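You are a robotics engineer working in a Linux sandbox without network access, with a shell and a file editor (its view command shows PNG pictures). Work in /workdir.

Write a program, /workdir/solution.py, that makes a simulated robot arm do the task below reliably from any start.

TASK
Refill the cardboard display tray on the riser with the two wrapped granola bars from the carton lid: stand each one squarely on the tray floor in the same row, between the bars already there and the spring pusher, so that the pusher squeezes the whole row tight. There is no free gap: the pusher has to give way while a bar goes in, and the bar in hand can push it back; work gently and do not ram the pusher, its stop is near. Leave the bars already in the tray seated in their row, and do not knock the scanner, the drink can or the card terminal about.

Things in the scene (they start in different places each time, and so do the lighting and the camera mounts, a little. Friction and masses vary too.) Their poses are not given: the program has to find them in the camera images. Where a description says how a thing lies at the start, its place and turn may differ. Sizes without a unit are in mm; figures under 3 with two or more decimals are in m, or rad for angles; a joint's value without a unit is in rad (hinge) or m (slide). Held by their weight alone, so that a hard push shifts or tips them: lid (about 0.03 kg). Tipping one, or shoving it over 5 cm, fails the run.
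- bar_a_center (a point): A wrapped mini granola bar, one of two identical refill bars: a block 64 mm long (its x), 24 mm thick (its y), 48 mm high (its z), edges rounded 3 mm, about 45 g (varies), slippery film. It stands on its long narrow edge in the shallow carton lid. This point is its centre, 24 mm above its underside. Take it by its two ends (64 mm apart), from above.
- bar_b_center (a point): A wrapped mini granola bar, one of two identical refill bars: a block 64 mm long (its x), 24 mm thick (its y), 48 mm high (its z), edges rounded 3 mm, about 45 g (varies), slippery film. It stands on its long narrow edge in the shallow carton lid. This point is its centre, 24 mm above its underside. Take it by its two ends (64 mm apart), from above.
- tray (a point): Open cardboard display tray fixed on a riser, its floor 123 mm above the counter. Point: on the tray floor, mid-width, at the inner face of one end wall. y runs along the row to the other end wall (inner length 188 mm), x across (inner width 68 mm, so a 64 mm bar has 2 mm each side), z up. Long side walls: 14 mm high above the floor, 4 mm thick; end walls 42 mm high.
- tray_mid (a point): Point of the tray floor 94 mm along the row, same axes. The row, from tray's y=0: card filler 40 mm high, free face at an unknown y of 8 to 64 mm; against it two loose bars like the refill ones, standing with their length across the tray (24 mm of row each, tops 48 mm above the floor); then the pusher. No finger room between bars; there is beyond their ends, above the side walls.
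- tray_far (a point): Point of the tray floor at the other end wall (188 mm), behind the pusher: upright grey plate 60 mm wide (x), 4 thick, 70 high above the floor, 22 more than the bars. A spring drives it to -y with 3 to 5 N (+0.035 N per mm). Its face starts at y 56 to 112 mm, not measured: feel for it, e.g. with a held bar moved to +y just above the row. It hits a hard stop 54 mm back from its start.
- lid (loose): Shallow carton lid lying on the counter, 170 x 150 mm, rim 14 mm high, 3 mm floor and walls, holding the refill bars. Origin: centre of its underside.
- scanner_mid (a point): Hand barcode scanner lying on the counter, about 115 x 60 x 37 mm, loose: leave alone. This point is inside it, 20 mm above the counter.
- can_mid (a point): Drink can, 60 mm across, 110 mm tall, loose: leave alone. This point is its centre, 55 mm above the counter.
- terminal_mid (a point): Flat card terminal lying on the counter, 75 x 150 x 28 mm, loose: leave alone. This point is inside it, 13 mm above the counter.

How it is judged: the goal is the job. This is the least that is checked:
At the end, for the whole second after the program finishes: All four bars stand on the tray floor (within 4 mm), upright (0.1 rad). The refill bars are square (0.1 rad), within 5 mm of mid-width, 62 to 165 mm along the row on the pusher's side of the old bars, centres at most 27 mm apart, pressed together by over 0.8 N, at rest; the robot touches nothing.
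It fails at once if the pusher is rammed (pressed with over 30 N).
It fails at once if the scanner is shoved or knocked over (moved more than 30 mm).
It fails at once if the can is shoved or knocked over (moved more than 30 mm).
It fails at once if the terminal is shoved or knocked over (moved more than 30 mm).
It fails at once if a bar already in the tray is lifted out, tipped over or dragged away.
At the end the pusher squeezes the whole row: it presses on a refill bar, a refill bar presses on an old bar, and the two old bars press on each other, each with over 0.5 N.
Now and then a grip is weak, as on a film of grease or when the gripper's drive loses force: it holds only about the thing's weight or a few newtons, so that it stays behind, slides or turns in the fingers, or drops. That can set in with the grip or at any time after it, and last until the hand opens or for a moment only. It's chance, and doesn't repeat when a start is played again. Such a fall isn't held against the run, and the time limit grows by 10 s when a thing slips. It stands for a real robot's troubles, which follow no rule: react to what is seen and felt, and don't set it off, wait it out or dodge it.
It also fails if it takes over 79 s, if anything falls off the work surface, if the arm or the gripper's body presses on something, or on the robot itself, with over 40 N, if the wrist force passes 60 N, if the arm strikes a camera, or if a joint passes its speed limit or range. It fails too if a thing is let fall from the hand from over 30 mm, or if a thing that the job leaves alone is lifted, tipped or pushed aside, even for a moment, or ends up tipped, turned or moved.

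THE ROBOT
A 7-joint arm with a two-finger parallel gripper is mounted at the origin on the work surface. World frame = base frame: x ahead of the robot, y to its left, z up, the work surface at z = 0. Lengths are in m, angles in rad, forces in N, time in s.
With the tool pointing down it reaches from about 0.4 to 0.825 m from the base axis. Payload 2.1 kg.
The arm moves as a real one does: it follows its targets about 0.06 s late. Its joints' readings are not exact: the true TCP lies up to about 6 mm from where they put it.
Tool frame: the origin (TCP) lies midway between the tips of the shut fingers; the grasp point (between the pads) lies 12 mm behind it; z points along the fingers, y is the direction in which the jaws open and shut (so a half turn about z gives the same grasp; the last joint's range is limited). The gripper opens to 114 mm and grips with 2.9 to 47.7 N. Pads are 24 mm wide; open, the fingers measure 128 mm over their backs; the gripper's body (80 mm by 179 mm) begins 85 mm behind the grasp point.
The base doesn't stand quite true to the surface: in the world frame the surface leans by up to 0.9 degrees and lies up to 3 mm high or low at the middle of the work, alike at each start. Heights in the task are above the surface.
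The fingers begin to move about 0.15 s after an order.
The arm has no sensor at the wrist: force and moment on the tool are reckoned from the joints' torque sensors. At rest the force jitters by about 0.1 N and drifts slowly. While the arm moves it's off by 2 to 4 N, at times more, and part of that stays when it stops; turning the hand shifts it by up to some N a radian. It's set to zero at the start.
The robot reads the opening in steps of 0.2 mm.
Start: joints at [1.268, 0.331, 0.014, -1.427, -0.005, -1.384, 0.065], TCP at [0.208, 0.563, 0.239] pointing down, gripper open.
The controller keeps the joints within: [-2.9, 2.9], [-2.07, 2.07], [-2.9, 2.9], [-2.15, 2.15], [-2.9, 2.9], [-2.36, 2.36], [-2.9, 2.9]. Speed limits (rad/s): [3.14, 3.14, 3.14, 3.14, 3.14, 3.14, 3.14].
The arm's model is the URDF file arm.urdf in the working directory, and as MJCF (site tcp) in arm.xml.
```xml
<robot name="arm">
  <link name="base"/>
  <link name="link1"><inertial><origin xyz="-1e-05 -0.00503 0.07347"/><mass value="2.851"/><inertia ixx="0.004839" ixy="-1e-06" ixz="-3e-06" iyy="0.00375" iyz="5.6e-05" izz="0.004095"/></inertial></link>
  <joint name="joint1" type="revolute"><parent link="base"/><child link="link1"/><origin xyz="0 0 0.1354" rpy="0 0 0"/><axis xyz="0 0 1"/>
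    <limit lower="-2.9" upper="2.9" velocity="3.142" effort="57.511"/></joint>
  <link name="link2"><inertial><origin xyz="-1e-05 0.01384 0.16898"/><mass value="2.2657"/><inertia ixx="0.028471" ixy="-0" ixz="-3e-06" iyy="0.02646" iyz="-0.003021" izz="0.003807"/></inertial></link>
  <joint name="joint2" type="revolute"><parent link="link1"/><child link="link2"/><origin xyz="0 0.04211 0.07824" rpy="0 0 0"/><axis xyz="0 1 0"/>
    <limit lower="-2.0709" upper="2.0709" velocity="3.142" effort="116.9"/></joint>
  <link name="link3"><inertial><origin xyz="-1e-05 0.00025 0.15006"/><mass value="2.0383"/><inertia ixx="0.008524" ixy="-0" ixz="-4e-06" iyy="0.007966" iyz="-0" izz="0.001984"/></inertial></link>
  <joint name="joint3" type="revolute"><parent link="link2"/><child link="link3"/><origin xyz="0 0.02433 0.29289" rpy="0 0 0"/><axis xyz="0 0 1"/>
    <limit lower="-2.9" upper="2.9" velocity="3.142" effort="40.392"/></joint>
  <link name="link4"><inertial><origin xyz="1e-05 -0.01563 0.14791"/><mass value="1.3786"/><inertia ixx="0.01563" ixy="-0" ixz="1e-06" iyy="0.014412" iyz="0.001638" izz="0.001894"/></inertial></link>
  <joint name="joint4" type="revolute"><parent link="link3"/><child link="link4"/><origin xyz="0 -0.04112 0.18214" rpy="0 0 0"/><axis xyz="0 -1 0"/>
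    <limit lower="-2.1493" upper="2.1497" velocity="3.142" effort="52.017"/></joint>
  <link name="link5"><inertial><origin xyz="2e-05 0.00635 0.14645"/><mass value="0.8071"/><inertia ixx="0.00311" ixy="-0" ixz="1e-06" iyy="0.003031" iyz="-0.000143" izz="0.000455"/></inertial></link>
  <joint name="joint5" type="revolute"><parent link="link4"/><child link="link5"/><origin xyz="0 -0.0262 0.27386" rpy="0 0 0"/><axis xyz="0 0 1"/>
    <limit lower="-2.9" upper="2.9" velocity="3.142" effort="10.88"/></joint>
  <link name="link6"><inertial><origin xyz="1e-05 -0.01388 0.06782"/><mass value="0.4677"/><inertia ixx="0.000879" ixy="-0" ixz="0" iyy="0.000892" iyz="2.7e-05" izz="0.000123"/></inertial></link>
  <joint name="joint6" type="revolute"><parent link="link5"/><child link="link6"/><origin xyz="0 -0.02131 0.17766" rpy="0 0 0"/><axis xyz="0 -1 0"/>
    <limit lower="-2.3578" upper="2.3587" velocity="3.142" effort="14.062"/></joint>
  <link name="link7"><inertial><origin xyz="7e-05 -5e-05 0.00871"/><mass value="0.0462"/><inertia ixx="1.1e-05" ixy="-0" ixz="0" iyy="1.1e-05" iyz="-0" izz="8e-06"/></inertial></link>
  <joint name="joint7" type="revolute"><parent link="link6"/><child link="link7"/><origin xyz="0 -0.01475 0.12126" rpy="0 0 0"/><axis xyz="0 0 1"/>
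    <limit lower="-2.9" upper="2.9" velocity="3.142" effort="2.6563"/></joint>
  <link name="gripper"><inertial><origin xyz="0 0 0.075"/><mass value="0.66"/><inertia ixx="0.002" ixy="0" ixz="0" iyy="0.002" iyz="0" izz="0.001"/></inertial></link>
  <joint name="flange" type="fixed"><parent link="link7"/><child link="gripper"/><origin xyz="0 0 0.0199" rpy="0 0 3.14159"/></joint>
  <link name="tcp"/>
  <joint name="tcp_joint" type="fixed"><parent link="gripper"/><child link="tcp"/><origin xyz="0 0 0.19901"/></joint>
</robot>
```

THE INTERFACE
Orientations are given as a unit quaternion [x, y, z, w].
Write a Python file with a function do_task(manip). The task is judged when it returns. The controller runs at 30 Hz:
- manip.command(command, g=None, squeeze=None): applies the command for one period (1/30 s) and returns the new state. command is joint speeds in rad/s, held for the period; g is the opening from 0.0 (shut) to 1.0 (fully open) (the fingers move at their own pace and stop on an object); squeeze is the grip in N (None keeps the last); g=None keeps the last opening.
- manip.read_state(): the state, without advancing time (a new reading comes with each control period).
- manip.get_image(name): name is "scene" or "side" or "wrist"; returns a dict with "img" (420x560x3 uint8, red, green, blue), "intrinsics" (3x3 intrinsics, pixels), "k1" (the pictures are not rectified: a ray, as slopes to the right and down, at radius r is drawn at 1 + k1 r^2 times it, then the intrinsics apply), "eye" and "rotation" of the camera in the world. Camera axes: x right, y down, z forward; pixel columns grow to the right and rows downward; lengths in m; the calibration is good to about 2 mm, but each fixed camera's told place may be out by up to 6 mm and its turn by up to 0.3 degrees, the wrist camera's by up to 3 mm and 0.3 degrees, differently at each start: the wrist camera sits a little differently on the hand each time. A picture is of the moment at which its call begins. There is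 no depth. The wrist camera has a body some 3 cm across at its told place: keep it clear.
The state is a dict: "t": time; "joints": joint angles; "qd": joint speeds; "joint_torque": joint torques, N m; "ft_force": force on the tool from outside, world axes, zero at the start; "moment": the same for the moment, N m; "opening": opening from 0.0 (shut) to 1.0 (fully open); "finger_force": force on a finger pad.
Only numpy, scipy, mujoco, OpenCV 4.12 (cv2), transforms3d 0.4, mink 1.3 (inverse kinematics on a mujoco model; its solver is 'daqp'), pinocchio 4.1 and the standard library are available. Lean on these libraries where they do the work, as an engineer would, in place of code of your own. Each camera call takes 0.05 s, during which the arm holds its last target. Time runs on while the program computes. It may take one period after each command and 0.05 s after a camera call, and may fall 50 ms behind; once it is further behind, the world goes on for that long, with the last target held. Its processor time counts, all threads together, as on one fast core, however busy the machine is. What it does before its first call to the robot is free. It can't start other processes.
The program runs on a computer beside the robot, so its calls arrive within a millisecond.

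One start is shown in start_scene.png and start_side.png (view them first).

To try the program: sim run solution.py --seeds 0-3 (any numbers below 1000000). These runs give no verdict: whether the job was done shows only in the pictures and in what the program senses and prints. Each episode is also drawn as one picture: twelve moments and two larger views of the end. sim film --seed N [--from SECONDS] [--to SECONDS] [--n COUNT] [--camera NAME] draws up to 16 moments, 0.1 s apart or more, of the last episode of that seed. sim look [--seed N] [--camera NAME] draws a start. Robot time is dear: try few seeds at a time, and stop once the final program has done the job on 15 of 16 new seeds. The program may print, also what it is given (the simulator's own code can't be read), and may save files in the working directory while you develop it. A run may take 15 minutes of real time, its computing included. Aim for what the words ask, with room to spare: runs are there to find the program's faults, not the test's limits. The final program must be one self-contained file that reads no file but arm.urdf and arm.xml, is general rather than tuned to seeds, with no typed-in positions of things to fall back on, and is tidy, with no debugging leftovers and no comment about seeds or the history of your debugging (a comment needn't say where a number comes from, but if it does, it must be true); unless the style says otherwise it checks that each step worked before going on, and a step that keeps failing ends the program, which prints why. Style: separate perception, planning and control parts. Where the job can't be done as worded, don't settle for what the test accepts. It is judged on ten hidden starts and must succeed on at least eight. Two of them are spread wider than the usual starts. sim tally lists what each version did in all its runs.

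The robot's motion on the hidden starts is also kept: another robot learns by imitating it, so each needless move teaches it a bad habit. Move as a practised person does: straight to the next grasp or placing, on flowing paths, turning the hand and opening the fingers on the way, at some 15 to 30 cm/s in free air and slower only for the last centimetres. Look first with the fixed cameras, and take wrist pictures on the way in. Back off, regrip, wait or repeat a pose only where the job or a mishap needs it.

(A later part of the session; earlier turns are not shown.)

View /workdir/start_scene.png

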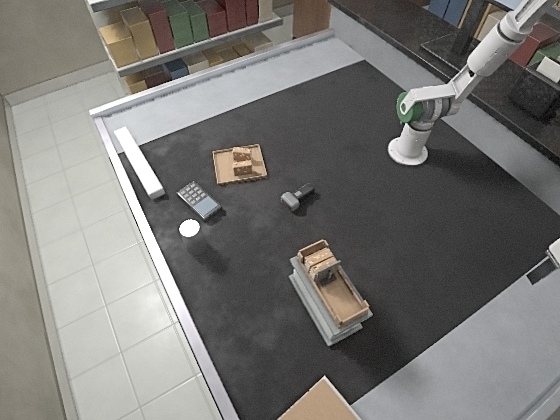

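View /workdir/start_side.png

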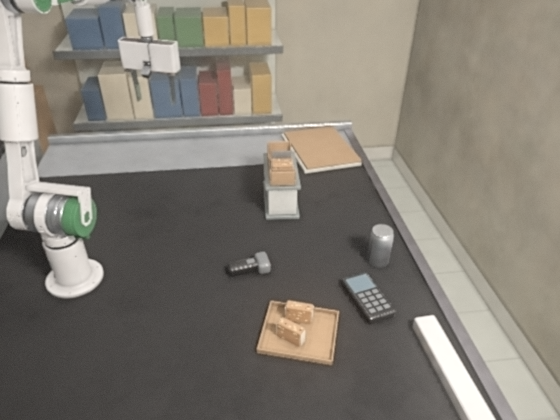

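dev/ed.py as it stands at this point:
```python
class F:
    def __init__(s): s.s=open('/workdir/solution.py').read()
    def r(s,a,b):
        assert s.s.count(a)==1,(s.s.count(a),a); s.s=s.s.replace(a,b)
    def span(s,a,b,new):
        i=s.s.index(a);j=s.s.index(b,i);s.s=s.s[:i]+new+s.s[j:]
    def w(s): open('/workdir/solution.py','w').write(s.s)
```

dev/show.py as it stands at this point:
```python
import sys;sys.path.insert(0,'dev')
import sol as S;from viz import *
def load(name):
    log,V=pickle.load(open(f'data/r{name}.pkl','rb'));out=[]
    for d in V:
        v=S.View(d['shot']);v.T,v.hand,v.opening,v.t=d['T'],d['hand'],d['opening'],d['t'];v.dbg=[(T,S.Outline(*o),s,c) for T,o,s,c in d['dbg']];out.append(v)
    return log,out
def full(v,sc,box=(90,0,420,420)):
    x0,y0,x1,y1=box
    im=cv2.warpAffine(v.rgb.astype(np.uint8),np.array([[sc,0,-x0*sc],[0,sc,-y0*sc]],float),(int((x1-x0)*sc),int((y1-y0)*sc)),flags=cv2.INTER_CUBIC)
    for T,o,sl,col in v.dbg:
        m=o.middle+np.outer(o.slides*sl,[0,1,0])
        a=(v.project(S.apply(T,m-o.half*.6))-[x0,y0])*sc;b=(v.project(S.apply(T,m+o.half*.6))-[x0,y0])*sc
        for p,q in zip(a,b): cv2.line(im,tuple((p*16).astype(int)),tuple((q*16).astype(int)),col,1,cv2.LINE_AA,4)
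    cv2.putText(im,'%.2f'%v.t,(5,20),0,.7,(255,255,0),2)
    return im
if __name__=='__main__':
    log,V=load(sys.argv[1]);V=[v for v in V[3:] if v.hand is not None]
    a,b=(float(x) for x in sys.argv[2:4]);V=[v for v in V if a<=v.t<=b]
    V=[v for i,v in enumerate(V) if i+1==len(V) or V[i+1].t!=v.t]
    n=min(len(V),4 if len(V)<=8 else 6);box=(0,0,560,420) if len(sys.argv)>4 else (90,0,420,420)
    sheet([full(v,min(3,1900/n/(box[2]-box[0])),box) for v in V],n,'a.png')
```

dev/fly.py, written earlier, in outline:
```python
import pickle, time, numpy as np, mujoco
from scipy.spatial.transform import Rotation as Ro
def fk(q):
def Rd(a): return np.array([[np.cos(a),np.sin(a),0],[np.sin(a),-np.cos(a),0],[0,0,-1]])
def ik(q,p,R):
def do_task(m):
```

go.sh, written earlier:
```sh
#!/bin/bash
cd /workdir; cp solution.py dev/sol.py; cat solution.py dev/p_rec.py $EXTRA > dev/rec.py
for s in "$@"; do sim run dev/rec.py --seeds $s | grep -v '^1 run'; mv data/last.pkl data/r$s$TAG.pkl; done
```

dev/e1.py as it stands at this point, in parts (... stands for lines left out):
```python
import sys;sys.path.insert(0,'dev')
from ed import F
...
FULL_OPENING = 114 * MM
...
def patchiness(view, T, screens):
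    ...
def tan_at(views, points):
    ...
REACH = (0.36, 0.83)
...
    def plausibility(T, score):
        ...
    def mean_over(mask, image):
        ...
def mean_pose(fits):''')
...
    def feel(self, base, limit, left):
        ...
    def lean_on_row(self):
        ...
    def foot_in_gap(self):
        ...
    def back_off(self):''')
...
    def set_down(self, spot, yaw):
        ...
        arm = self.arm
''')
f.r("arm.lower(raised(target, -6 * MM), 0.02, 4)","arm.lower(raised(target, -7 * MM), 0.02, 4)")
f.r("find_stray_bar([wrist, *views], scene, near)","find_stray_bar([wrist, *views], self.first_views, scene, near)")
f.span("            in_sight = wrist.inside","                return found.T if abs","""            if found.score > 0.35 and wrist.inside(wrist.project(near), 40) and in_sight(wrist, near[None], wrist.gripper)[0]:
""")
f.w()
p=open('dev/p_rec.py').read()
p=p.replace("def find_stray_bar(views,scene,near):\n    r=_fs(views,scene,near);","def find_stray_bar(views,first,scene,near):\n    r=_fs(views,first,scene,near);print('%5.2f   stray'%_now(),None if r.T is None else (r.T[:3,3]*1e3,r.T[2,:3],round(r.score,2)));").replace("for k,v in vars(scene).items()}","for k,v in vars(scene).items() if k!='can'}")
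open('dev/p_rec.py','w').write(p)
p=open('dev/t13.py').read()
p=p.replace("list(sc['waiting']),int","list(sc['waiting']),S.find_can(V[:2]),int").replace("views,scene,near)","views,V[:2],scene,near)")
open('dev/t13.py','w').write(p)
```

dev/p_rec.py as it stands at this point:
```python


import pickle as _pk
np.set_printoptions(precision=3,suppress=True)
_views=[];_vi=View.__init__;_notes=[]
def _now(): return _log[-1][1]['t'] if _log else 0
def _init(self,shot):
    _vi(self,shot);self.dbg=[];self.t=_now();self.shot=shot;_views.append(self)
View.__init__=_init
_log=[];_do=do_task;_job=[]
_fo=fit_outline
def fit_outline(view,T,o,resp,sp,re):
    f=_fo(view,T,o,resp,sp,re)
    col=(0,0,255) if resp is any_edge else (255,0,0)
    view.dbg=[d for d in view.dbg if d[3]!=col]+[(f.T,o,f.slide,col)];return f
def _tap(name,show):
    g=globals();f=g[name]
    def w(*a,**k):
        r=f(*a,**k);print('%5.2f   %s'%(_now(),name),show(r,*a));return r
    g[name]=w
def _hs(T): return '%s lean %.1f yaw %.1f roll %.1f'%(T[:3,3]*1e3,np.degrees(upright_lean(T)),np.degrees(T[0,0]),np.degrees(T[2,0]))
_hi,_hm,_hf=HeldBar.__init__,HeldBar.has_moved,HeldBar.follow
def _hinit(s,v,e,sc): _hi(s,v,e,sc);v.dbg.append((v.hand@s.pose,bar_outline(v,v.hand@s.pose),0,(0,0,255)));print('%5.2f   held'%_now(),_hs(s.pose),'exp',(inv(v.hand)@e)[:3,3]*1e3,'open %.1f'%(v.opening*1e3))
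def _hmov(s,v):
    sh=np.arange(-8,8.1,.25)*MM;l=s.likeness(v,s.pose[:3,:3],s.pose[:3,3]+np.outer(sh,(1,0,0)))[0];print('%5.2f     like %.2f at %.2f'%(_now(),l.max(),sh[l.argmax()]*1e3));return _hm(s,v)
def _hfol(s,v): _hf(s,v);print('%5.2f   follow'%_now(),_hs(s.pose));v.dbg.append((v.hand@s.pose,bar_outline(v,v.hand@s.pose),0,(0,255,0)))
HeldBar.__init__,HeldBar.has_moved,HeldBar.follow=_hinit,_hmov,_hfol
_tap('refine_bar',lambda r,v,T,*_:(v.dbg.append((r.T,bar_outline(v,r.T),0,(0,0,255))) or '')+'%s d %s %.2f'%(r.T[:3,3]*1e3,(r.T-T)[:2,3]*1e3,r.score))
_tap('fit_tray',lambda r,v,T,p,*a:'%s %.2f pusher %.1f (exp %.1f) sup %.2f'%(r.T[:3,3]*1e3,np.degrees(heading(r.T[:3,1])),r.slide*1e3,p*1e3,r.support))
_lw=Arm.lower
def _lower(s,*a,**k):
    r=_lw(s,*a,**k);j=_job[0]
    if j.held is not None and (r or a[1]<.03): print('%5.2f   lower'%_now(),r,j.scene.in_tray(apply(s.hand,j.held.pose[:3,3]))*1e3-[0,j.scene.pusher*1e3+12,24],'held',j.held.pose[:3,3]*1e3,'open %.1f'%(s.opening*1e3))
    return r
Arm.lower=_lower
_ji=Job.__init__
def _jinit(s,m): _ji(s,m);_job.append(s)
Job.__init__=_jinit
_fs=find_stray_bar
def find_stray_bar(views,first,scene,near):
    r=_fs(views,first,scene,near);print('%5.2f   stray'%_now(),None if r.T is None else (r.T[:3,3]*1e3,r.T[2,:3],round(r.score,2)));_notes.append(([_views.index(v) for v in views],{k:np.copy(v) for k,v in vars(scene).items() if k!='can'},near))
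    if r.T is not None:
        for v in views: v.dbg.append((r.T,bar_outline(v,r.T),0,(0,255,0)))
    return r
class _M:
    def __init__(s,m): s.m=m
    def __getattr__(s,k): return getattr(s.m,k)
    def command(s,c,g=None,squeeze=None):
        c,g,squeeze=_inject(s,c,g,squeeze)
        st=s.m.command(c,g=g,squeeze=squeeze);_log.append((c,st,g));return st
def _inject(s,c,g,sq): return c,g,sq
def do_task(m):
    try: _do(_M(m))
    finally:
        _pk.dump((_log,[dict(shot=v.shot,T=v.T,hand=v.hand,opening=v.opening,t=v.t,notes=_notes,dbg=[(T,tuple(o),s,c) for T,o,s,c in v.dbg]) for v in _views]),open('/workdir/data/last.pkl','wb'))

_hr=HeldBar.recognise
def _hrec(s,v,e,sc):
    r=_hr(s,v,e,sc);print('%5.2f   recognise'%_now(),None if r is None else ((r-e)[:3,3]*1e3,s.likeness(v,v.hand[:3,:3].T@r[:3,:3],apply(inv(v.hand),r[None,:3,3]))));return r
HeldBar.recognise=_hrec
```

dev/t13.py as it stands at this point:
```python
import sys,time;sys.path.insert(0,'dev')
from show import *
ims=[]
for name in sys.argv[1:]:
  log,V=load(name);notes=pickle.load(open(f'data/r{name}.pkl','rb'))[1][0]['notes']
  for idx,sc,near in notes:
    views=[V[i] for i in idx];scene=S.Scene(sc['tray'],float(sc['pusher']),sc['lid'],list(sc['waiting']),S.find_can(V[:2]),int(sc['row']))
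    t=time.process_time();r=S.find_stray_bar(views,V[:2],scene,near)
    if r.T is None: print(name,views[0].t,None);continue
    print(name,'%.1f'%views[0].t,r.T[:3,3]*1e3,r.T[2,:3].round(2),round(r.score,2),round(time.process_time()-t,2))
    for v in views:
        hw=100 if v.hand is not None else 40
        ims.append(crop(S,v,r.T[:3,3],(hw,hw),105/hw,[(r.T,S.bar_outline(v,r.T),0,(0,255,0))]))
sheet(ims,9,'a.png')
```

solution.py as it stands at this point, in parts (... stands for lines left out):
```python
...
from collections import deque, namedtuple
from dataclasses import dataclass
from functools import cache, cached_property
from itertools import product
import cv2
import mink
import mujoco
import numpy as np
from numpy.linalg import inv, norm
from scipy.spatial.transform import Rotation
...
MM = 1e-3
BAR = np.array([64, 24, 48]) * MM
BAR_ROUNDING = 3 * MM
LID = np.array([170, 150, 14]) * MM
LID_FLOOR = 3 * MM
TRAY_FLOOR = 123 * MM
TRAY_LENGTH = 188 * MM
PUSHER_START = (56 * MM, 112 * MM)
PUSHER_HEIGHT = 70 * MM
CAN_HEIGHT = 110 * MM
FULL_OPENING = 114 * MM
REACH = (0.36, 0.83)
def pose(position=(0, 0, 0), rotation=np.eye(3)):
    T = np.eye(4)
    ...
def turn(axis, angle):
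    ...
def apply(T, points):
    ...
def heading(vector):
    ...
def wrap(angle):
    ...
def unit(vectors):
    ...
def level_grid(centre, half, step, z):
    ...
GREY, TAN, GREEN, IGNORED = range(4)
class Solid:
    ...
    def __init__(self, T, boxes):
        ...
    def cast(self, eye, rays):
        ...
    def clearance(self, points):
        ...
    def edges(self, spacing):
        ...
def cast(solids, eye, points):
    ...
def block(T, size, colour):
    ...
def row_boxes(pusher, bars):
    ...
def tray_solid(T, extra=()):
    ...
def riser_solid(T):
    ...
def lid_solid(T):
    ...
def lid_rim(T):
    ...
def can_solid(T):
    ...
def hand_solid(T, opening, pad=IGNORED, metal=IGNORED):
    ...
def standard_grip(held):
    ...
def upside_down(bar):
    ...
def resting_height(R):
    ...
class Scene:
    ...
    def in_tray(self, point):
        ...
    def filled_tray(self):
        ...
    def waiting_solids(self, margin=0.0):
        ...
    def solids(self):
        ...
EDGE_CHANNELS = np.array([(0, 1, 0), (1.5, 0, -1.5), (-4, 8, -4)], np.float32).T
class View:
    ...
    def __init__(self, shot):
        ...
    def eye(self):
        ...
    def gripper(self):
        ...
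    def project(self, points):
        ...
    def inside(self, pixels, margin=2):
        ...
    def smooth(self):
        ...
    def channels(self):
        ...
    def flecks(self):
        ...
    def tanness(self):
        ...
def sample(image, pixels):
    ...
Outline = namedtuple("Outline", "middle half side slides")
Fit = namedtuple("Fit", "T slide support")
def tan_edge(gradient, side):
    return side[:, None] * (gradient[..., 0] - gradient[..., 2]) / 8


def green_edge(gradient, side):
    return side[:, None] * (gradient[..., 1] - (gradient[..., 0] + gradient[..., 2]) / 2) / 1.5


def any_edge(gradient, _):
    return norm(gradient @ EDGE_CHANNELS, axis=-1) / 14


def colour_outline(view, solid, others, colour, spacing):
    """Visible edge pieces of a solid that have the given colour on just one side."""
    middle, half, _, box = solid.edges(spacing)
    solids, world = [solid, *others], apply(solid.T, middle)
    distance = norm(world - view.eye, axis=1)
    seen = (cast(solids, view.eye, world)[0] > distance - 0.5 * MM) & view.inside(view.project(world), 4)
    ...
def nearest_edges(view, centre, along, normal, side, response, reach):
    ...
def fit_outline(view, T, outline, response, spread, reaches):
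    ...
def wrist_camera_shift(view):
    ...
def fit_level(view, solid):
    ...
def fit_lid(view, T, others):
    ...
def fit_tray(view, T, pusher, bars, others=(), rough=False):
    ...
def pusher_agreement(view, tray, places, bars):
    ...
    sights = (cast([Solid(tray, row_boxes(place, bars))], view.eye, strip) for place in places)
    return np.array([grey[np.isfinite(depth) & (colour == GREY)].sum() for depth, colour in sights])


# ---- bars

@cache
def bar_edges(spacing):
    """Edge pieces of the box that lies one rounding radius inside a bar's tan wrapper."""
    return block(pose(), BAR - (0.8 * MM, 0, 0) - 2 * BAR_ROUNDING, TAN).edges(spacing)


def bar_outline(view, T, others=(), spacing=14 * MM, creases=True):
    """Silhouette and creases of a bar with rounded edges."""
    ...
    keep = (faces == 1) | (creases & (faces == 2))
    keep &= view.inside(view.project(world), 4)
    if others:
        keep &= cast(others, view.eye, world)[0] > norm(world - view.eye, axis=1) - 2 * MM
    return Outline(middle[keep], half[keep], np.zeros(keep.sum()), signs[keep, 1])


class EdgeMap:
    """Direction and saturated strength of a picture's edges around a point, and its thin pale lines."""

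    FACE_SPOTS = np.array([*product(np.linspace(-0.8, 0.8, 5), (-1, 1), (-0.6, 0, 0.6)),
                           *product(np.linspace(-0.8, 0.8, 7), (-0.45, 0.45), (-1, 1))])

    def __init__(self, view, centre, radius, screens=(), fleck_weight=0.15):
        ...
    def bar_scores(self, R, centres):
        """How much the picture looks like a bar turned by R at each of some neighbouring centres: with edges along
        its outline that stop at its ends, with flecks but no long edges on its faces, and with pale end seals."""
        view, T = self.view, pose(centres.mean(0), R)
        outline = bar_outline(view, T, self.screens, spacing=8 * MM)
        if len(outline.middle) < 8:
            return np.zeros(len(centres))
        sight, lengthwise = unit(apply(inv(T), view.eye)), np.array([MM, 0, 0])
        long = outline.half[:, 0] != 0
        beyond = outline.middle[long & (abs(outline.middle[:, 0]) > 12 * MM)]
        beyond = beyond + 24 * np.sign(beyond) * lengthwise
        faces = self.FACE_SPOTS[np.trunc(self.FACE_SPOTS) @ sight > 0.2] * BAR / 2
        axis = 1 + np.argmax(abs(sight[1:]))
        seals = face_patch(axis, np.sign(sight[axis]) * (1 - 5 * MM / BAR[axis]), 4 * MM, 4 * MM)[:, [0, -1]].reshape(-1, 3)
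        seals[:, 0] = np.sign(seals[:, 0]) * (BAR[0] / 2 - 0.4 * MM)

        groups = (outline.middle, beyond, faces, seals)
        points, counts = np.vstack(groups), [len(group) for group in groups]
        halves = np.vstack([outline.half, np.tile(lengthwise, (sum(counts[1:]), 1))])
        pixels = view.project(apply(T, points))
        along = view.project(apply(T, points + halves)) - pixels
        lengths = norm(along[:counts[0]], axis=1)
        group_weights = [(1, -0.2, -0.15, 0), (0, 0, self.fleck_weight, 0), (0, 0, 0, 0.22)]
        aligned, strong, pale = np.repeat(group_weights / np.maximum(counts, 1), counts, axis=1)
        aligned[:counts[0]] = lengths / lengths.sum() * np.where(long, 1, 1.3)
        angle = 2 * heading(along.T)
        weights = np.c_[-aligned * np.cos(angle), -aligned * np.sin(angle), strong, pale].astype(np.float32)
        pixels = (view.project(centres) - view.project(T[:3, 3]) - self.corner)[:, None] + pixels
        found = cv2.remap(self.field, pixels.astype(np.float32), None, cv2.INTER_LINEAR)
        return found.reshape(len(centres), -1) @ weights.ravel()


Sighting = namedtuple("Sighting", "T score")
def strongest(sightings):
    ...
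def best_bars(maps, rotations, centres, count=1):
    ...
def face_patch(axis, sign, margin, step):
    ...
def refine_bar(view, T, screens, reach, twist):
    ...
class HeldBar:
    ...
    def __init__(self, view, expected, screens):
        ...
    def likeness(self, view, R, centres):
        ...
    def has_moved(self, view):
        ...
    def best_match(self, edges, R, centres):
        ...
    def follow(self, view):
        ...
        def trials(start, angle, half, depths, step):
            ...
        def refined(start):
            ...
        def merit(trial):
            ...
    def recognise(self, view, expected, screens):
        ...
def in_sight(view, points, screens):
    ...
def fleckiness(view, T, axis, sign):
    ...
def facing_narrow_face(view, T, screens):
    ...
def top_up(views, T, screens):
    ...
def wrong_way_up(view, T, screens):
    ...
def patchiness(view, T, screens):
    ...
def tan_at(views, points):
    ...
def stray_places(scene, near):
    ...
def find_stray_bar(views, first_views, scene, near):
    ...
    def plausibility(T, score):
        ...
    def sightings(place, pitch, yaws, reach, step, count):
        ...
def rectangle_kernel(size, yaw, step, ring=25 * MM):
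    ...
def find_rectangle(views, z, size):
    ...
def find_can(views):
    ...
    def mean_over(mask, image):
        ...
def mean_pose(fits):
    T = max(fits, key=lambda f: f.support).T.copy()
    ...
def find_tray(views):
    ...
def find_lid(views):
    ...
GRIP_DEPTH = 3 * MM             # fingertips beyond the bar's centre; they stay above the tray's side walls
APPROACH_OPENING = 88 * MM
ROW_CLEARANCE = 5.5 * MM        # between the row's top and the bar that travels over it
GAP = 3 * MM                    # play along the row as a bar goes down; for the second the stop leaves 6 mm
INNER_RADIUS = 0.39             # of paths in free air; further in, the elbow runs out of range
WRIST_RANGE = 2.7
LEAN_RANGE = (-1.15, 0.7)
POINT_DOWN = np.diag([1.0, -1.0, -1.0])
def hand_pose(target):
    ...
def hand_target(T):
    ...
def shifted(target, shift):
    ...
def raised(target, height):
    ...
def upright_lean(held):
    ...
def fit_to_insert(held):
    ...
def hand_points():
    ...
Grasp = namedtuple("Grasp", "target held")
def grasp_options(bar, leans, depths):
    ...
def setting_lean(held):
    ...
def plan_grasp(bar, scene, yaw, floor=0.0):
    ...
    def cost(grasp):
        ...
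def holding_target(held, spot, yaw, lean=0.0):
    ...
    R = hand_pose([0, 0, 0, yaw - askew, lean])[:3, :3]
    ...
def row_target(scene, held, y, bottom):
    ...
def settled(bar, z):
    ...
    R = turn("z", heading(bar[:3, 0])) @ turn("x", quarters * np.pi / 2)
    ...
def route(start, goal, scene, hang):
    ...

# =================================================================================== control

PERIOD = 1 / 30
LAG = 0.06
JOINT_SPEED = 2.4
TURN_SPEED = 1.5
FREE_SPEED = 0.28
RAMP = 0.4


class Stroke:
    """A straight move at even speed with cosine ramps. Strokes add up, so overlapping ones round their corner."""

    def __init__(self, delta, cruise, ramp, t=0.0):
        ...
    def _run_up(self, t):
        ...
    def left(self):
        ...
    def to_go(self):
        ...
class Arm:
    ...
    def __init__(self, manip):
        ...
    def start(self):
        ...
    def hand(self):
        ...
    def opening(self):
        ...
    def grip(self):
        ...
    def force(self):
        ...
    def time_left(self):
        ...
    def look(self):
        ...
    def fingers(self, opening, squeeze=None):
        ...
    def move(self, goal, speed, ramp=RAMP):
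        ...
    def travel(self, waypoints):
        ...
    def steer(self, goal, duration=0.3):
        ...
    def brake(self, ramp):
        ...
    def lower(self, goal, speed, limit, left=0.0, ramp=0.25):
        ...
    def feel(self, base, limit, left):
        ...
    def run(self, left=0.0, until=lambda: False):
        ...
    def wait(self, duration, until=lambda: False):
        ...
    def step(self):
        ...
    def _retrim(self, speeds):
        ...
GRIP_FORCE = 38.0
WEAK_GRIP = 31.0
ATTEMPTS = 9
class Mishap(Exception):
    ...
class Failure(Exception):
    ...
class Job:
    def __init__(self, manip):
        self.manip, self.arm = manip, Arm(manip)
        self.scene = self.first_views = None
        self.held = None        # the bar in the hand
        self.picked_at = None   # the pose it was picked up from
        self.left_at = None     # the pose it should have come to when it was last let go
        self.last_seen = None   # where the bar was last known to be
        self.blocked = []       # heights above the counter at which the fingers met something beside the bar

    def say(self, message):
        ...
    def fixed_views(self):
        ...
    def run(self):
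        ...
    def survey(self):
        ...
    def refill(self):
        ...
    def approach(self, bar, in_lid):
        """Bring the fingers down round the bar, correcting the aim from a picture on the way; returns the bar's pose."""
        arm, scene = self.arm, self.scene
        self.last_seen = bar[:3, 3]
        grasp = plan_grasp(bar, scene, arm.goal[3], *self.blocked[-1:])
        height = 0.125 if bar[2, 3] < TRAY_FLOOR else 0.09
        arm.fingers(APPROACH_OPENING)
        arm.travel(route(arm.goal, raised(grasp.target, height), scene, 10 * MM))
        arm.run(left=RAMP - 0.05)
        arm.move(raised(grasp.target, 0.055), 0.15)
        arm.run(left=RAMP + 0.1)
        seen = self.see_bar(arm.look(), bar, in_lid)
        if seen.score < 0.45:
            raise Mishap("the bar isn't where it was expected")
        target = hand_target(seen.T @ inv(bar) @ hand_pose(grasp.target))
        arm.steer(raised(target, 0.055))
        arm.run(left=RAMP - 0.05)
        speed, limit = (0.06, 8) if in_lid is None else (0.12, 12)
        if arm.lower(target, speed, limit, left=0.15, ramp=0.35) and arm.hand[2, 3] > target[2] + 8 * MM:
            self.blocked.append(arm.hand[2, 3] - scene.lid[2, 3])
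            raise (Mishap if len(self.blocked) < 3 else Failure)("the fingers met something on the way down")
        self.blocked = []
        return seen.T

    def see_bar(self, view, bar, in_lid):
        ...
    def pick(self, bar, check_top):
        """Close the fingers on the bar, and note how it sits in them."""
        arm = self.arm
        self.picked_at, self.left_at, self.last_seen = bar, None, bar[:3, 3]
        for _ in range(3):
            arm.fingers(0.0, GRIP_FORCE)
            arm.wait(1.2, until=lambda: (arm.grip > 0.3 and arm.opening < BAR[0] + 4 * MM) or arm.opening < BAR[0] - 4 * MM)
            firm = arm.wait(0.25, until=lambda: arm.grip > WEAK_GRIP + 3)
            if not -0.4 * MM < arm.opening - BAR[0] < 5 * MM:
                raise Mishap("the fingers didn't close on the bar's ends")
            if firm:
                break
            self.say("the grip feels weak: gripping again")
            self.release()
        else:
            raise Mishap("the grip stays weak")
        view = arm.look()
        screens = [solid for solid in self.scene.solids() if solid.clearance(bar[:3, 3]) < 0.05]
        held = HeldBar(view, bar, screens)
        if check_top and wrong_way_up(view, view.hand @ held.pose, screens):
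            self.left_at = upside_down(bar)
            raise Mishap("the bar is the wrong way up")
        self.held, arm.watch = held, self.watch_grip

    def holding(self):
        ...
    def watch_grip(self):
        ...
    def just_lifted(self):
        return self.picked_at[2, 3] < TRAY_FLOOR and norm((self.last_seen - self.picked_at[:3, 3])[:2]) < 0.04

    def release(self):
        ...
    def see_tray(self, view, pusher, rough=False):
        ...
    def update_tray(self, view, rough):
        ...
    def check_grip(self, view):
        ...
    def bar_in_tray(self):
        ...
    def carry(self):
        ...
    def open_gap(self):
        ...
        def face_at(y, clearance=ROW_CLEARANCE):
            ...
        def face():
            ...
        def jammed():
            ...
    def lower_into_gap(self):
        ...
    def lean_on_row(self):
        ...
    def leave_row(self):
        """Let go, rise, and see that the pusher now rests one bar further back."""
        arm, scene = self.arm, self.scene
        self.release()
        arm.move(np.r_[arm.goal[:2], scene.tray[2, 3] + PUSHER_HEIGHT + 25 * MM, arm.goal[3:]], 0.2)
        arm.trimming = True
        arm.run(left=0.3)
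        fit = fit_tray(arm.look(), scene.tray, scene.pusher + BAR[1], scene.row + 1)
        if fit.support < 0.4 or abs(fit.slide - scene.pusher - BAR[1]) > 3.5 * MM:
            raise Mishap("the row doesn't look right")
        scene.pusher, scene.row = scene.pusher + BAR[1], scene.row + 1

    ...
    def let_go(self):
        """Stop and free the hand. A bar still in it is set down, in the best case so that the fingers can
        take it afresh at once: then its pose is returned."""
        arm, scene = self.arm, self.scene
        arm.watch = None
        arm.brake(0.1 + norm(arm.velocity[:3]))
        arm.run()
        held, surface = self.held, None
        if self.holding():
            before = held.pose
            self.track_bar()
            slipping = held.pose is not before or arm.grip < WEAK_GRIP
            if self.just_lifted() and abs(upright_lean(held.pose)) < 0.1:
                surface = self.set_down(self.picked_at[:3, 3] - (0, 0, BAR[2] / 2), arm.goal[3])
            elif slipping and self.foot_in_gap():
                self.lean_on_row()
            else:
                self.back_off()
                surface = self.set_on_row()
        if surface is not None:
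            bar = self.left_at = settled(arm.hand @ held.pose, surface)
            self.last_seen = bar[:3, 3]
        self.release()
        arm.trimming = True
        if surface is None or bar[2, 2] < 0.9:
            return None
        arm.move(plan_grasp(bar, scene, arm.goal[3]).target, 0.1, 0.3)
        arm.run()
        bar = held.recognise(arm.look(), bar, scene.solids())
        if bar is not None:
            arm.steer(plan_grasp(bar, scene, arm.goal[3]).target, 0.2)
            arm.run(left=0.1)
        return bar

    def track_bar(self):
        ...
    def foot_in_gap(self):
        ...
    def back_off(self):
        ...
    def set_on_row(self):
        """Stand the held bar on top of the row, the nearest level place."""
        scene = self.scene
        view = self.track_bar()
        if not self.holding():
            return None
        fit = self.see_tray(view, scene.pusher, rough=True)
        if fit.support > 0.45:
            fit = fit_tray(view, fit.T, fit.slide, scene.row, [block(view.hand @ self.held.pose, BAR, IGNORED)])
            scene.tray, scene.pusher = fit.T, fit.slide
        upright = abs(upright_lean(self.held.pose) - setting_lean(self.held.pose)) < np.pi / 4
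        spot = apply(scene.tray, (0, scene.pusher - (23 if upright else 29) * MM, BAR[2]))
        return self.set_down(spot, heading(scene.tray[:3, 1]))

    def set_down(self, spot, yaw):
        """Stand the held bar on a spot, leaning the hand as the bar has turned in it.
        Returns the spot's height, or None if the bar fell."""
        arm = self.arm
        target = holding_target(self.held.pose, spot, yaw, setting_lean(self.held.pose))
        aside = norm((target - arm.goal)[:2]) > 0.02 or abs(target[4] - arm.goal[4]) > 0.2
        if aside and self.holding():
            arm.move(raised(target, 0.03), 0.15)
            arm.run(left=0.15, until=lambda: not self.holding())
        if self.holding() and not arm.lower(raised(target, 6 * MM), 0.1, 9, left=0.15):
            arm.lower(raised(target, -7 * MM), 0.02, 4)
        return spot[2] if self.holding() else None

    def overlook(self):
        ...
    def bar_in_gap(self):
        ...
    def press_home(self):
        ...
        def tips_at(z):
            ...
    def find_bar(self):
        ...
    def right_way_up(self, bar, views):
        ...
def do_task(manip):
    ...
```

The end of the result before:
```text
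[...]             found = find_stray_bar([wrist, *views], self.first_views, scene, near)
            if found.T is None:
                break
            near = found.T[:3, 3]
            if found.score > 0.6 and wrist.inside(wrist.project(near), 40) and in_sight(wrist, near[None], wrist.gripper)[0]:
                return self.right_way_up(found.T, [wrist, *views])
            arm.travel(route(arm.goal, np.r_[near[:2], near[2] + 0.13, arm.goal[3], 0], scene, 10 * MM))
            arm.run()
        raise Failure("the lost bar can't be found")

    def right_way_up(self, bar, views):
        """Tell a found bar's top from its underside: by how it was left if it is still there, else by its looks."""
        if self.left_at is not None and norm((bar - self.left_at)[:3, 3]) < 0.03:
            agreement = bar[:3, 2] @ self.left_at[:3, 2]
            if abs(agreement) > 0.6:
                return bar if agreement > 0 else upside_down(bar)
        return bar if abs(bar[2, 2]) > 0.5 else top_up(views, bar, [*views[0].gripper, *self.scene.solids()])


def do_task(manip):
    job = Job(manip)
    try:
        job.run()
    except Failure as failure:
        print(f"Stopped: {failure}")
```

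```bash
cd /workdir && cat > dev/e3.py <<'EOF'
import sys;sys.path.insert(0,'dev')
from ed import F
f=F()
f.r('''def any_edge(gradient, _):
    return norm(gradient @ EDGE_CHANNELS, axis=-1) / 14


''','')
f.span('@cache\ndef bar_edges','class EdgeMap','''@cache
def bar_edges():
    """Edge pieces of the box that lies one rounding radius inside a bar's tan wrapper."""
    return block(pose(), BAR - (0.8 * MM, 0, 0) - 2 * BAR_ROUNDING, TAN).edges(8 * MM)


def bar_outline(view, T, screens):
    """Middles and half-length vectors of the visible pieces of a rounded bar's silhouette and creases."""
    middle, half, signs, _ = bar_edges()
    sight = unit(apply(inv(T), view.eye) - middle)
    faces = (signs * sight > 0.12).sum(1)
    rim = unit(np.cross(half, sight))
    rim *= np.sign((rim * signs).sum(1))[:, None]
    middle = middle + BAR_ROUNDING * np.where(faces[:, None] == 2, unit(signs), rim)
    world = apply(T, middle)
    keep = (faces > 0) & view.inside(view.project(world), 4)
    if screens:
        keep &= cast(screens, view.eye, world)[0] > norm(world - view.eye, axis=1) - 2 * MM
    return middle[keep], half[keep]


''')
f.r("outline = bar_outline(view, T, self.screens, spacing=8 * MM)\n        if len(outline.middle) < 8:","outline, halves = bar_outline(view, T, self.screens)\n        if len(outline) < 8:")
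f.r("long = outline.half[:, 0] != 0","long = halves[:, 0] != 0")
f.r("beyond = outline.middle[long & (abs(outline.middle[:, 0]) > 12 * MM)]","beyond = outline[long & (abs(outline[:, 0]) > 12 * MM)]")
f.r("groups = (outline.middle, beyond","groups = (outline, beyond")
f.r("np.vstack([outline.half, np.tile","np.vstack([halves, np.tile")
f.r('''        return self.picked_at[2, 3] < TRAY_FLOOR and norm((self.last_seen - self.picked_at[:3, 3])[:2]) < 0.04
''','''        """Whether the bar is still right above its place in the lid or on the counter."""
        moved = self.last_seen - self.picked_at[:3, 3]
        return self.picked_at[2, 3] < TRAY_FLOOR and norm(moved[:2]) < 0.04 and moved[2] < 0.15
''')
f.r('''            if self.just_lifted() and abs(upright_lean(held.pose)) < 0.1:
                surface = self.set_down(self.picked_at[:3, 3] - (0, 0, BAR[2] / 2), arm.goal[3])
''','''            if self.just_lifted():
                spot = self.picked_at[:3, 3] - (0, 0, resting_height(self.picked_at[:3, :3]))
                surface = self.set_down(spot, *self.picked_with[3:])
''')
f.r('''        self.left_at = None     #''','''        self.picked_with = None  # the hand's target as it gripped
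        self.left_at = None     #''')
f.r('''        self.picked_at, self.left_at, self.last_seen = bar, None, bar[:3, 3]
''','''        self.picked_at, self.picked_with, self.left_at, self.last_seen = bar, arm.goal, None, bar[:3, 3]
''')
f.span('''        self.held = None        # the bar''','''
    def say''','''        self.held = None            # the bar in the hand
        self.picked_at = None       # the pose it was picked up from
        self.picked_with = None     # the hand's target as it was gripped
        self.left_at = None         # the pose it should have come to when it was last let go
        self.last_seen = None       # where it was last known to be
        self.blocked = []           # heights above the counter at which the fingers met something beside it
''')
f.r('''        upright = abs(upright_lean(self.held.pose) - setting_lean(self.held.pose)) < np.pi / 4
''','''        lean = setting_lean(self.held.pose)
        upright = abs(upright_lean(self.held.pose) - lean) < np.pi / 4
''')
f.r("return self.set_down(spot, heading(scene.tray[:3, 1]))","return self.set_down(spot, heading(scene.tray[:3, 1]), lean)")
f.r('''        """Stand the held bar on top of the row, the nearest level place."""''','''        """Set the held bar on top of the row, the nearest level place, leaning the hand as the bar has turned in it."""''')
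f.span('''    def set_down(self''','''        aside =''','''    def set_down(self, spot, yaw, lean):
        """Lower the held bar onto a spot; returns the spot's height, or None if the bar fell."""
        arm = self.arm
        target = holding_target(self.held.pose, spot, yaw, lean)
''')
f.r("BAR[1]) > 3.5 * MM:\n            raise Mishap(\"the row","BAR[1]) > 4.5 * MM:\n            raise Mishap(\"the row")
f.r("seen.score < 0.45","seen.score < 0.42")
f.r('''is felt.

Parts''','''is felt.
The grip is watched all the way: a bar that slips is set down and taken afresh, one that drops is looked for.

Parts''')
f.w()
p=open('dev/p_rec.py').read()
p=p.replace("col=(0,0,255) if resp is any_edge else (255,0,0)","col=(255,0,0)").replace("bar_outline(","bar_out(")
p=p.replace("_fo=fit_outline","def bar_out(v,T,scr=()):\n    m,h=bar_outline(v,T,scr);return Outline(m,h,0*m[:,0],0*m[:,0])\n_fo=fit_outline")
open('dev/p_rec.py','w').write(p)
EOF
python dev/e3.py; sed -i 's/S.bar_outline(/bar_out(/g' dev/t13.py dev/t21.py; cat >> dev/show.py <<'EOF'
def bar_out(v,T,scr=()):
    m,h=S.bar_outline(v,T,scr);return S.Outline(m,h,0*m[:,0],0*m[:,0])
EOF
dev/go.sh 38 39 40 41 | cut -c1-130
```

```text
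seed 38: ran (20.96 s, 0.24 s of it while the program computed)
  peaks (forces smoothed over 0.04 s; joint_speed as a share of its limit): {'wrist_N': 11.87, 'joint_speed': 0.29}
  printed:
     3.66   refine_bar [ 508.766 -118.358   24.881] d [-0.717 -2.416] 0.55
     4.94   held [ 0.862 -0.    -3.374] lean 0.0 yaw 0.9 roll -0.0 exp [ 0.112 -0.115 -3.374] open 64.4
     6.12   fit_tray [515.258  22.338 120.881] 94.64 pusher 57.0 (exp 59.0) sup 0.65
     6.12     like 0.95 at 0.00
     6.81     like 0.96 at 0.00
     6.81   fit_tray [514.192  22.202 119.686] 94.56 pusher 58.6 (exp 57.0) sup 0.76
     7.79     like 0.94 at 0.00
     8.21     like 0.94 at 0.00
     8.21   fit_tray [513.427  21.611 119.113] 94.43 pusher 86.7 (exp 85.9) sup 0.76
     8.76     like 0.95 at 0.00
     9.64   lower True [-0.08   2.456 -0.124] held [ 0.862 -0.    -3.374] open 64.4
    10.51   fit_tray [513.653  21.574 119.136] 94.45 pusher 83.1 (exp 82.6) sup 0.68
     10.5 s: 3 bars stand in the row
    12.06   refine_bar [ 503.786 -185.737   24.866] d [-1.323  1.225] 0.74
    13.34   held [ 1.124  0.    -2.932] lean 0.0 yaw 0.8 roll 0.1 exp [ 0.124 -0.709 -2.932] open 64.2
    14.69     like 0.91 at 0.00
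    15.57     like 0.86 at 0.00
    15.57   fit_tray [513.859  21.638 119.306] 94.51 pusher 83.0 (exp 82.6) sup 0.73
    16.52     like 0.86 at 0.00
    17.04     like 0.87 at 0.00
    17.04   fit_tray [513.754  21.577 118.454] 94.69 pusher 109.5 (exp 109.1) sup 0.82
    17.59     like 0.81 at 0.00
    18.44   lower True [-0.691  3.343 -0.163] held [ 1.124  0.    -2.932] open 64.2
    19.31   fit_tray [513.503  21.479 118.754] 94.51 pusher 107.1 (exp 107.0) sup 0.73
     19.3 s: 4 bars stand in the row
seed 38 drawn, picture: /workdir/pics/film_61_38.png
seed 39: ran (24.34 s, 0.23 s of it while the program computed)
  peaks (forces smoothed over 0.04 s; joint_speed as a share of its limit): {'wrist_N': 11.53, 'joint_speed': 0.26}
  printed:
     4.17   refine_bar [ 469.869 -318.648   25.874] d [-0.997  0.079] 0.65
     5.46   held [ 0.346  0.    -3.4  ] lean 0.0 yaw -0.0 roll -0.0 exp [ 0.096 -0.158 -3.4  ] open 64.2
     7.34   fit_tray [626.964  17.445 121.874] 81.69 pusher 98.0 (exp 98.0) sup 0.65
     7.34     like 0.95 at 0.00
     8.32     like 0.96 at 0.00
     8.32   fit_tray [626.227  16.939 118.496] 81.58 pusher 101.2 (exp 98.0) sup 0.81
     9.38     like 0.92 at -0.25
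     9.76     like 0.92 at -0.25
     9.76   fit_tray [625.782  17.288 117.598] 81.54 pusher 127.7 (exp 128.8) sup 0.68
    10.31     like 0.91 at -0.25
    11.22   lower True [ 0.014  3.686 -0.026] held [ 0.346  0.    -3.4  ] open 64.2
    12.09   fit_tray [626.345  17.302 115.612] 81.69 pusher 124.6 (exp 125.2) sup 0.67
     12.1 s: 3 bars stand in the row
    14.51   refine_bar [ 519.358 -385.134   25.755] d [-1.097  0.215] 0.71
    15.79   held [ 1.266 -0.    -2.884] lean 0.0 yaw 0.0 roll 0.0 exp [ 0.266 -0.192 -2.884] open 64.4
    17.84     like 0.93 at 0.00
    18.99     like 0.93 at 0.00
    18.99   fit_tray [625.899  16.975 117.541] 81.53 pusher 125.1 (exp 125.2) sup 0.82
    19.98     like 0.92 at -0.25
    20.49     like 0.92 at -0.25
    20.49   fit_tray [625.653  16.568 117.591] 81.61 pusher 151.7 (exp 151.0) sup 0.69
    21.04     like 0.89 at -0.25
    21.86   lower True [-1.325  3.504  0.833] held [ 1.266 -0.    -2.884] open 64.4
    22.69   fit_tray [626.187  15.875 112.596] 81.63 pusher 149.1 (exp 149.1) sup 0.73
     22.7 s: 4 bars stand in the row
seed 39 drawn, picture: /workdir/pics/film_62_39.png
seed 40: ran (28.43 s, 0.78 s of it while the program computed)
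  peaks (forces smoothed over 0.04 s; joint_speed as a share of its limit): {'wrist_N': 10.06, 'joint_speed': 0.22}
  printed:
     4.08   refine_bar [ 410.207 -269.96    26.031] d [2.112 0.197] 0.61
     5.36   held [-0.308  0.    -3.495] lean 0.0 yaw 0.8 roll -0.0 exp [-0.058 -0.054 -3.495] open 64.2
     7.08   fit_tray [481.856  35.43  122.031] 72.02 pusher 110.0 (exp 110.0) sup 0.86
     7.08     like 0.96 at 0.00
     8.06     like 0.96 at 0.00
     8.06   fit_tray [481.033  35.545 119.001] 71.61 pusher 108.2 (exp 110.0) sup 0.85
      8.4 s: the grip has gone weak
     8.61     like 0.71 at 1.75
     8.61   follow [-1.308  0.     4.   ] lean 0.0 yaw 0.8 roll -0.0
     9.59     like 0.93 at 0.00
     9.59   fit_tray [480.852  34.269 119.001] 71.73 pusher 108.7 (exp 108.2) sup 0.84
     9.59   fit_tray [480.86   34.29  118.759] 71.74 pusher 108.6 (exp 108.7) sup 0.82
    10.41   lower True [ -0.596 -35.155  47.467] held [-1.308  0.     4.   ] open 64.0
    11.04   recognise (array([1., 1., 0.]), (array([0.906], dtype=float32), np.float64(0.9889941044795737)))
    11.82   held [ 0.123  0.    -2.857] lean -0.0 yaw -0.4 roll 0.0 exp [-0.127 -0.239 -2.857] open 64.2
    12.33     like 0.98 at 0.00
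    12.78     like 0.98 at 0.00
    12.78   fit_tray [480.463  34.828 118.516] 71.64 pusher 108.7 (exp 108.6) sup 0.85
    13.73     like 0.95 at 0.00
    14.15     like 0.95 at 0.00
    14.15   fit_tray [480.443  33.733 117.828] 71.73 pusher 135.5 (exp 136.1) sup 0.80
    14.70     like 0.87 at -0.25
    15.55   lower True [ 0.223  4.441 -0.29 ] held [ 0.123  0.    -2.857] open 64.2
    16.42   fit_tray [480.688  34.601 117.615] 71.63 pusher 131.8 (exp 132.7) sup 0.87
     16.4 s: 3 bars stand in the row
    18.70   refine_bar [ 365.964 -312.154   25.23 ] d [2.963 1.197] 0.62
    19.98   held [-0.985 -0.    -3.29 ] lean 0.0 yaw 0.8 roll 0.0 exp [-0.235 -0.177 -3.29 ] open 64.2
    21.83     like 0.95 at 0.00
    23.05     like 0.95 at 0.00
    23.05   fit_tray [480.848  35.433 118.941] 71.60 pusher 132.4 (exp 132.7) sup 0.80
    23.97     like 0.92 at 0.00
    24.45     like 0.93 at 0.00
    24.45   fit_tray [480.468  34.09  117.954] 71.74 pusher 159.2 (exp 158.5) sup 0.68
    25.00     like 0.88 at 0.00
    25.92   lower True [-0.473  4.088 -1.246] held [-0.985 -0.    -3.29 ] open 64.2
    26.78   fit_tray [480.165  33.95  117.319] 71.58 pusher 156.5 (exp 156.4) sup 0.76
     26.8 s: 4 bars stand in the row
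seed 40 drawn, picture: /workdir/pics/film_63_40.png
seed 41: ran (23.22 s, 0.23 s of it while the program computed)
  peaks (forces smoothed over 0.04 s; joint_speed as a share of its limit): {'wrist_N': 9.36, 'joint_speed': 0.31}
  printed:
     3.68   refine_bar [ 559.131 -134.546   25.436] d [1.201 2.678] 0.60
     4.97   held [ 0.644  0.    -3.221] lean 0.0 yaw -0.8 roll -0.0 exp [ 0.144 -0.054 -3.221] open 64.2
     6.82   fit_tray [610.025 223.479 121.436] 102.43 pusher 77.0 (exp 77.0) sup 0.69
     6.82     like 0.95 at 0.00
     7.67     like 0.96 at 0.00
     7.67   fit_tray [609.7   222.915 116.98 ] 102.40 pusher 76.7 (exp 77.0) sup 0.81
     8.68     like 0.93 at 0.00
     9.07     like 0.93 at 0.00
     9.07   fit_tray [609.092 223.009 116.842] 102.34 pusher 103.6 (exp 104.5) sup 0.76
     9.62     like 0.91 at 0.00
    10.40   lower True [-0.203  3.401  1.256] held [ 0.644  0.    -3.221] open 64.2
    11.23   fit_tray [609.292 223.173 116.459] 102.40 pusher 100.7 (exp 100.7) sup 0.67
     11.2 s: 3 bars stand in the row
    13.55   refine_bar [ 594.046 -197.466   24.585] d [0.537 0.927] 0.72
    14.83   held [-0.549  0.    -2.954] lean 0.0 yaw -0.6 roll 0.0 exp [ 0.201 -0.128 -2.954] open 64.2
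    16.88     like 0.93 at 0.00
    17.90     like 0.95 at 0.00
    17.90   fit_tray [609.407 222.925 117.538] 102.36 pusher 100.7 (exp 100.7) sup 0.83
    18.85     like 0.88 at 0.00
    19.30     like 0.90 at 0.00
    19.30   fit_tray [609.058 223.134 116.261] 102.43 pusher 127.1 (exp 126.7) sup 0.72
    19.85     like 0.84 at 0.00
    20.70   lower True [-0.974  3.15  -0.238] held [-0.549  0.    -2.954] open 64.2
    21.57   fit_tray [609.617 223.511 112.334] 102.54 pusher 123.1 (exp 124.7) sup 0.75
     21.6 s: 4 bars stand in the row
seed 41 drawn, picture: /workdir/pics/film_64_41.png
```

```bash
cd /workdir && cat > dev/t23.py <<'EOF'
import sys;sys.path.insert(0,'dev')
from show import *;import fly
rows=[]
for n in sys.argv[1:]:
    log,V=load(n);t=np.array([s['t'] for c,s,g in log]);P=np.array([fly.fk(s['joints'])[0] for c,s,g in log])
    sp=np.linalg.norm(np.diff(P,axis=0),axis=1)/np.diff(t);im=np.full((330,1900,3),255,np.uint8)
    def pl(x,y,c): cv2.polylines(im,[np.c_[x,y].astype(np.int32)],False,c,1,cv2.LINE_AA)
    for v in(0,.1,.2,.3): pl([0,1150],[320-v*800]*2,(210,210,210))
    pl(t[1:]*48,320-sp*800,(0,0,200));pl(t*48,320-np.array([s['opening'] for c,s,g in log])*60,(0,150,0))
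    pl(1170+(P[:,1]+.42)*700,320-P[:,2]*1100,(200,0,0));pl(1170+(P[:,1]+.42)*700,(P[:,0]-.2)*200,(120,120,120))
    rows.append(im);print(n,sp.max().round(2))
sheet(rows,1,'a.png')
EOF
python dev/t23.py 38 39 41
```

View /workdir/pics/a.png

```text
38 0.33
39 0.34
41 0.35
```

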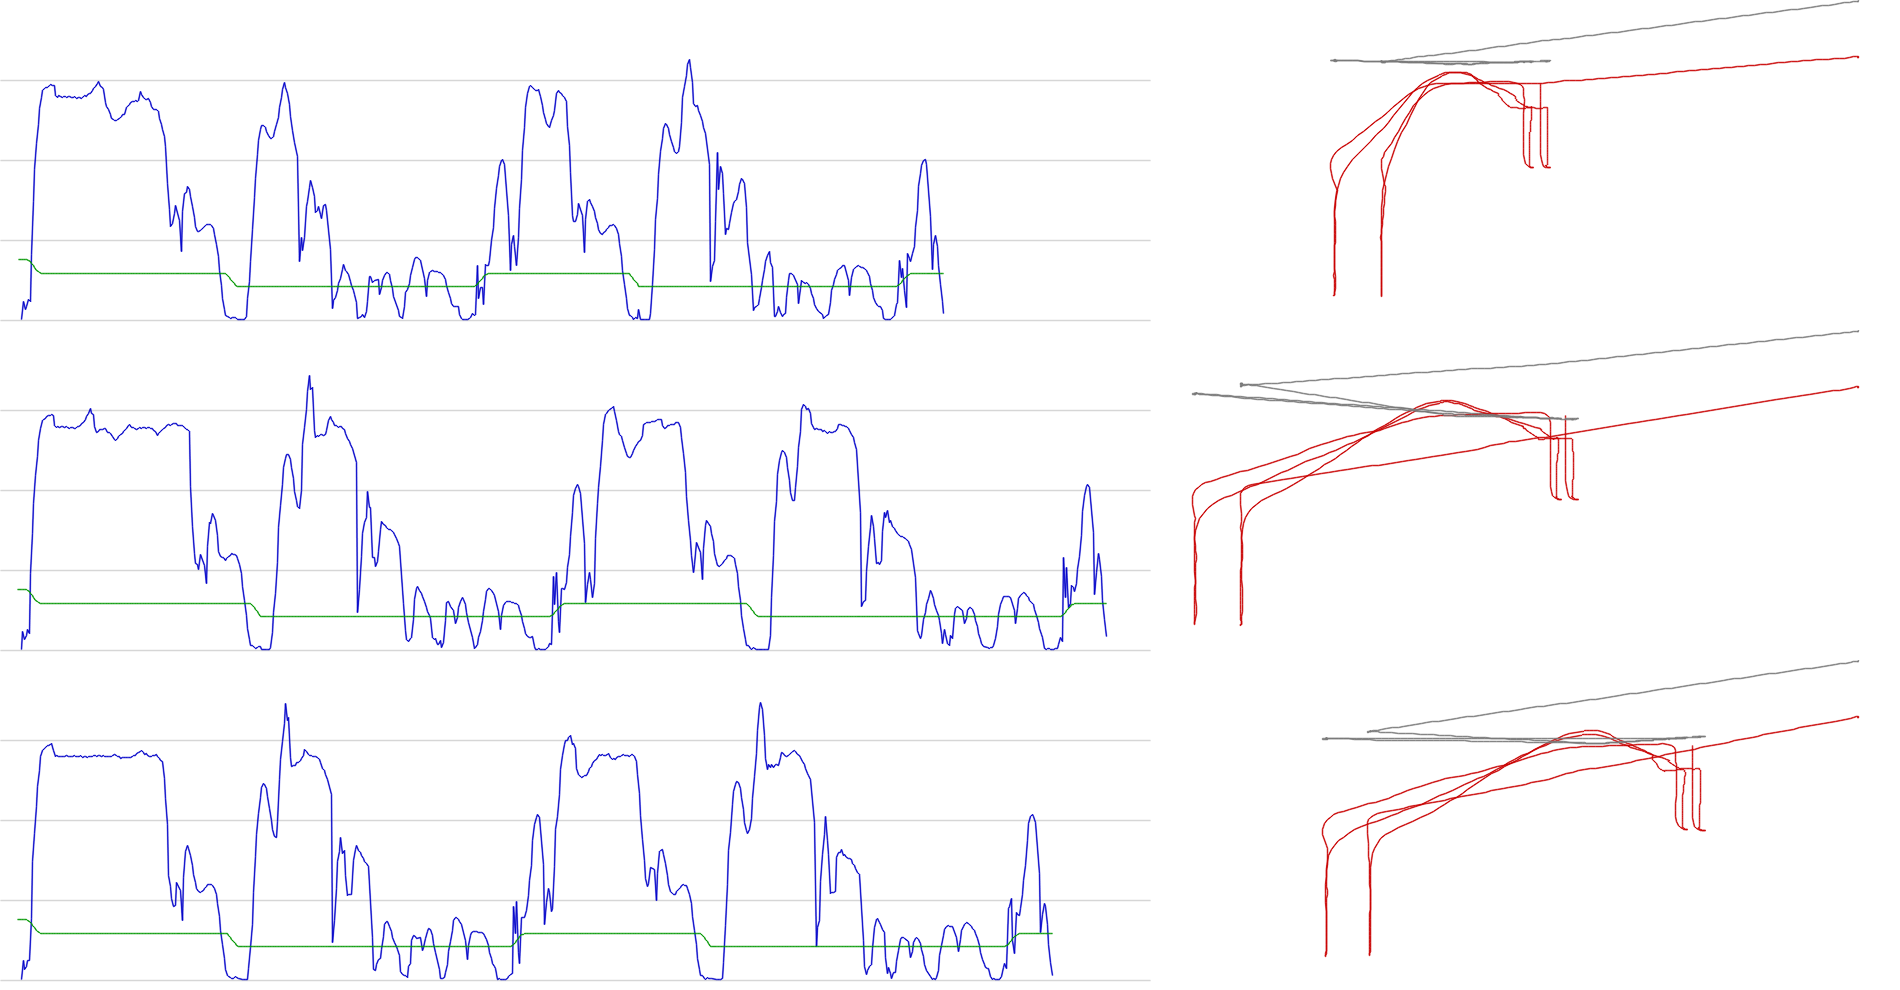

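```bash
cd /workdir && sed -i 's/^FREE_SPEED = 0.28/FREE_SPEED = 0.27/' solution.py && md5sum solution.py && sim run solution.py --seeds 100-103 | tee data/final.log
```

```text
8535e9f7d593305485501174841ba0f7  solution.py
seed 100: ran (22.99 s, 0.24 s of it while the program computed)
  peaks (forces smoothed over 0.04 s; joint_speed as a share of its limit): {'wrist_N': 13.53, 'joint_speed': 0.46}
  printed:
     11.3 s: 3 bars stand in the row
     21.3 s: 4 bars stand in the row
seed 101: ran (23.44 s, 0.26 s of it while the program computed)
  peaks (forces smoothed over 0.04 s; joint_speed as a share of its limit): {'wrist_N': 13.33, 'joint_speed': 0.23}
  printed:
     11.8 s: 3 bars stand in the row
     21.8 s: 4 bars stand in the row
seed 102: ran (31.71 s, 0.69 s of it while the program computed)
  peaks (forces smoothed over 0.04 s; joint_speed as a share of its limit): {'wrist_N': 12.72, 'joint_speed': 0.27}
  printed:
      8.1 s: the grip has gone weak
     11.4 s: the grip has gone weak
     19.4 s: 3 bars stand in the row
     30.1 s: 4 bars stand in the row
seed 103: ran (25.04 s, 0.26 s of it while the program computed)
  peaks (forces smoothed over 0.04 s; joint_speed as a share of its limit): {'wrist_N': 11.67, 'joint_speed': 0.21}
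  printed:
     12.1 s: 3 bars stand in the row
     23.4 s: 4 bars stand in the row
seed 100 drawn, picture: /workdir/pics/film_68_100.png
seed 101 drawn, picture: /workdir/pics/film_68_101.png
seed 102 drawn, picture: /workdir/pics/film_68_102.png
seed 103 drawn, picture: /workdir/pics/film_68_103.png
4 run
```

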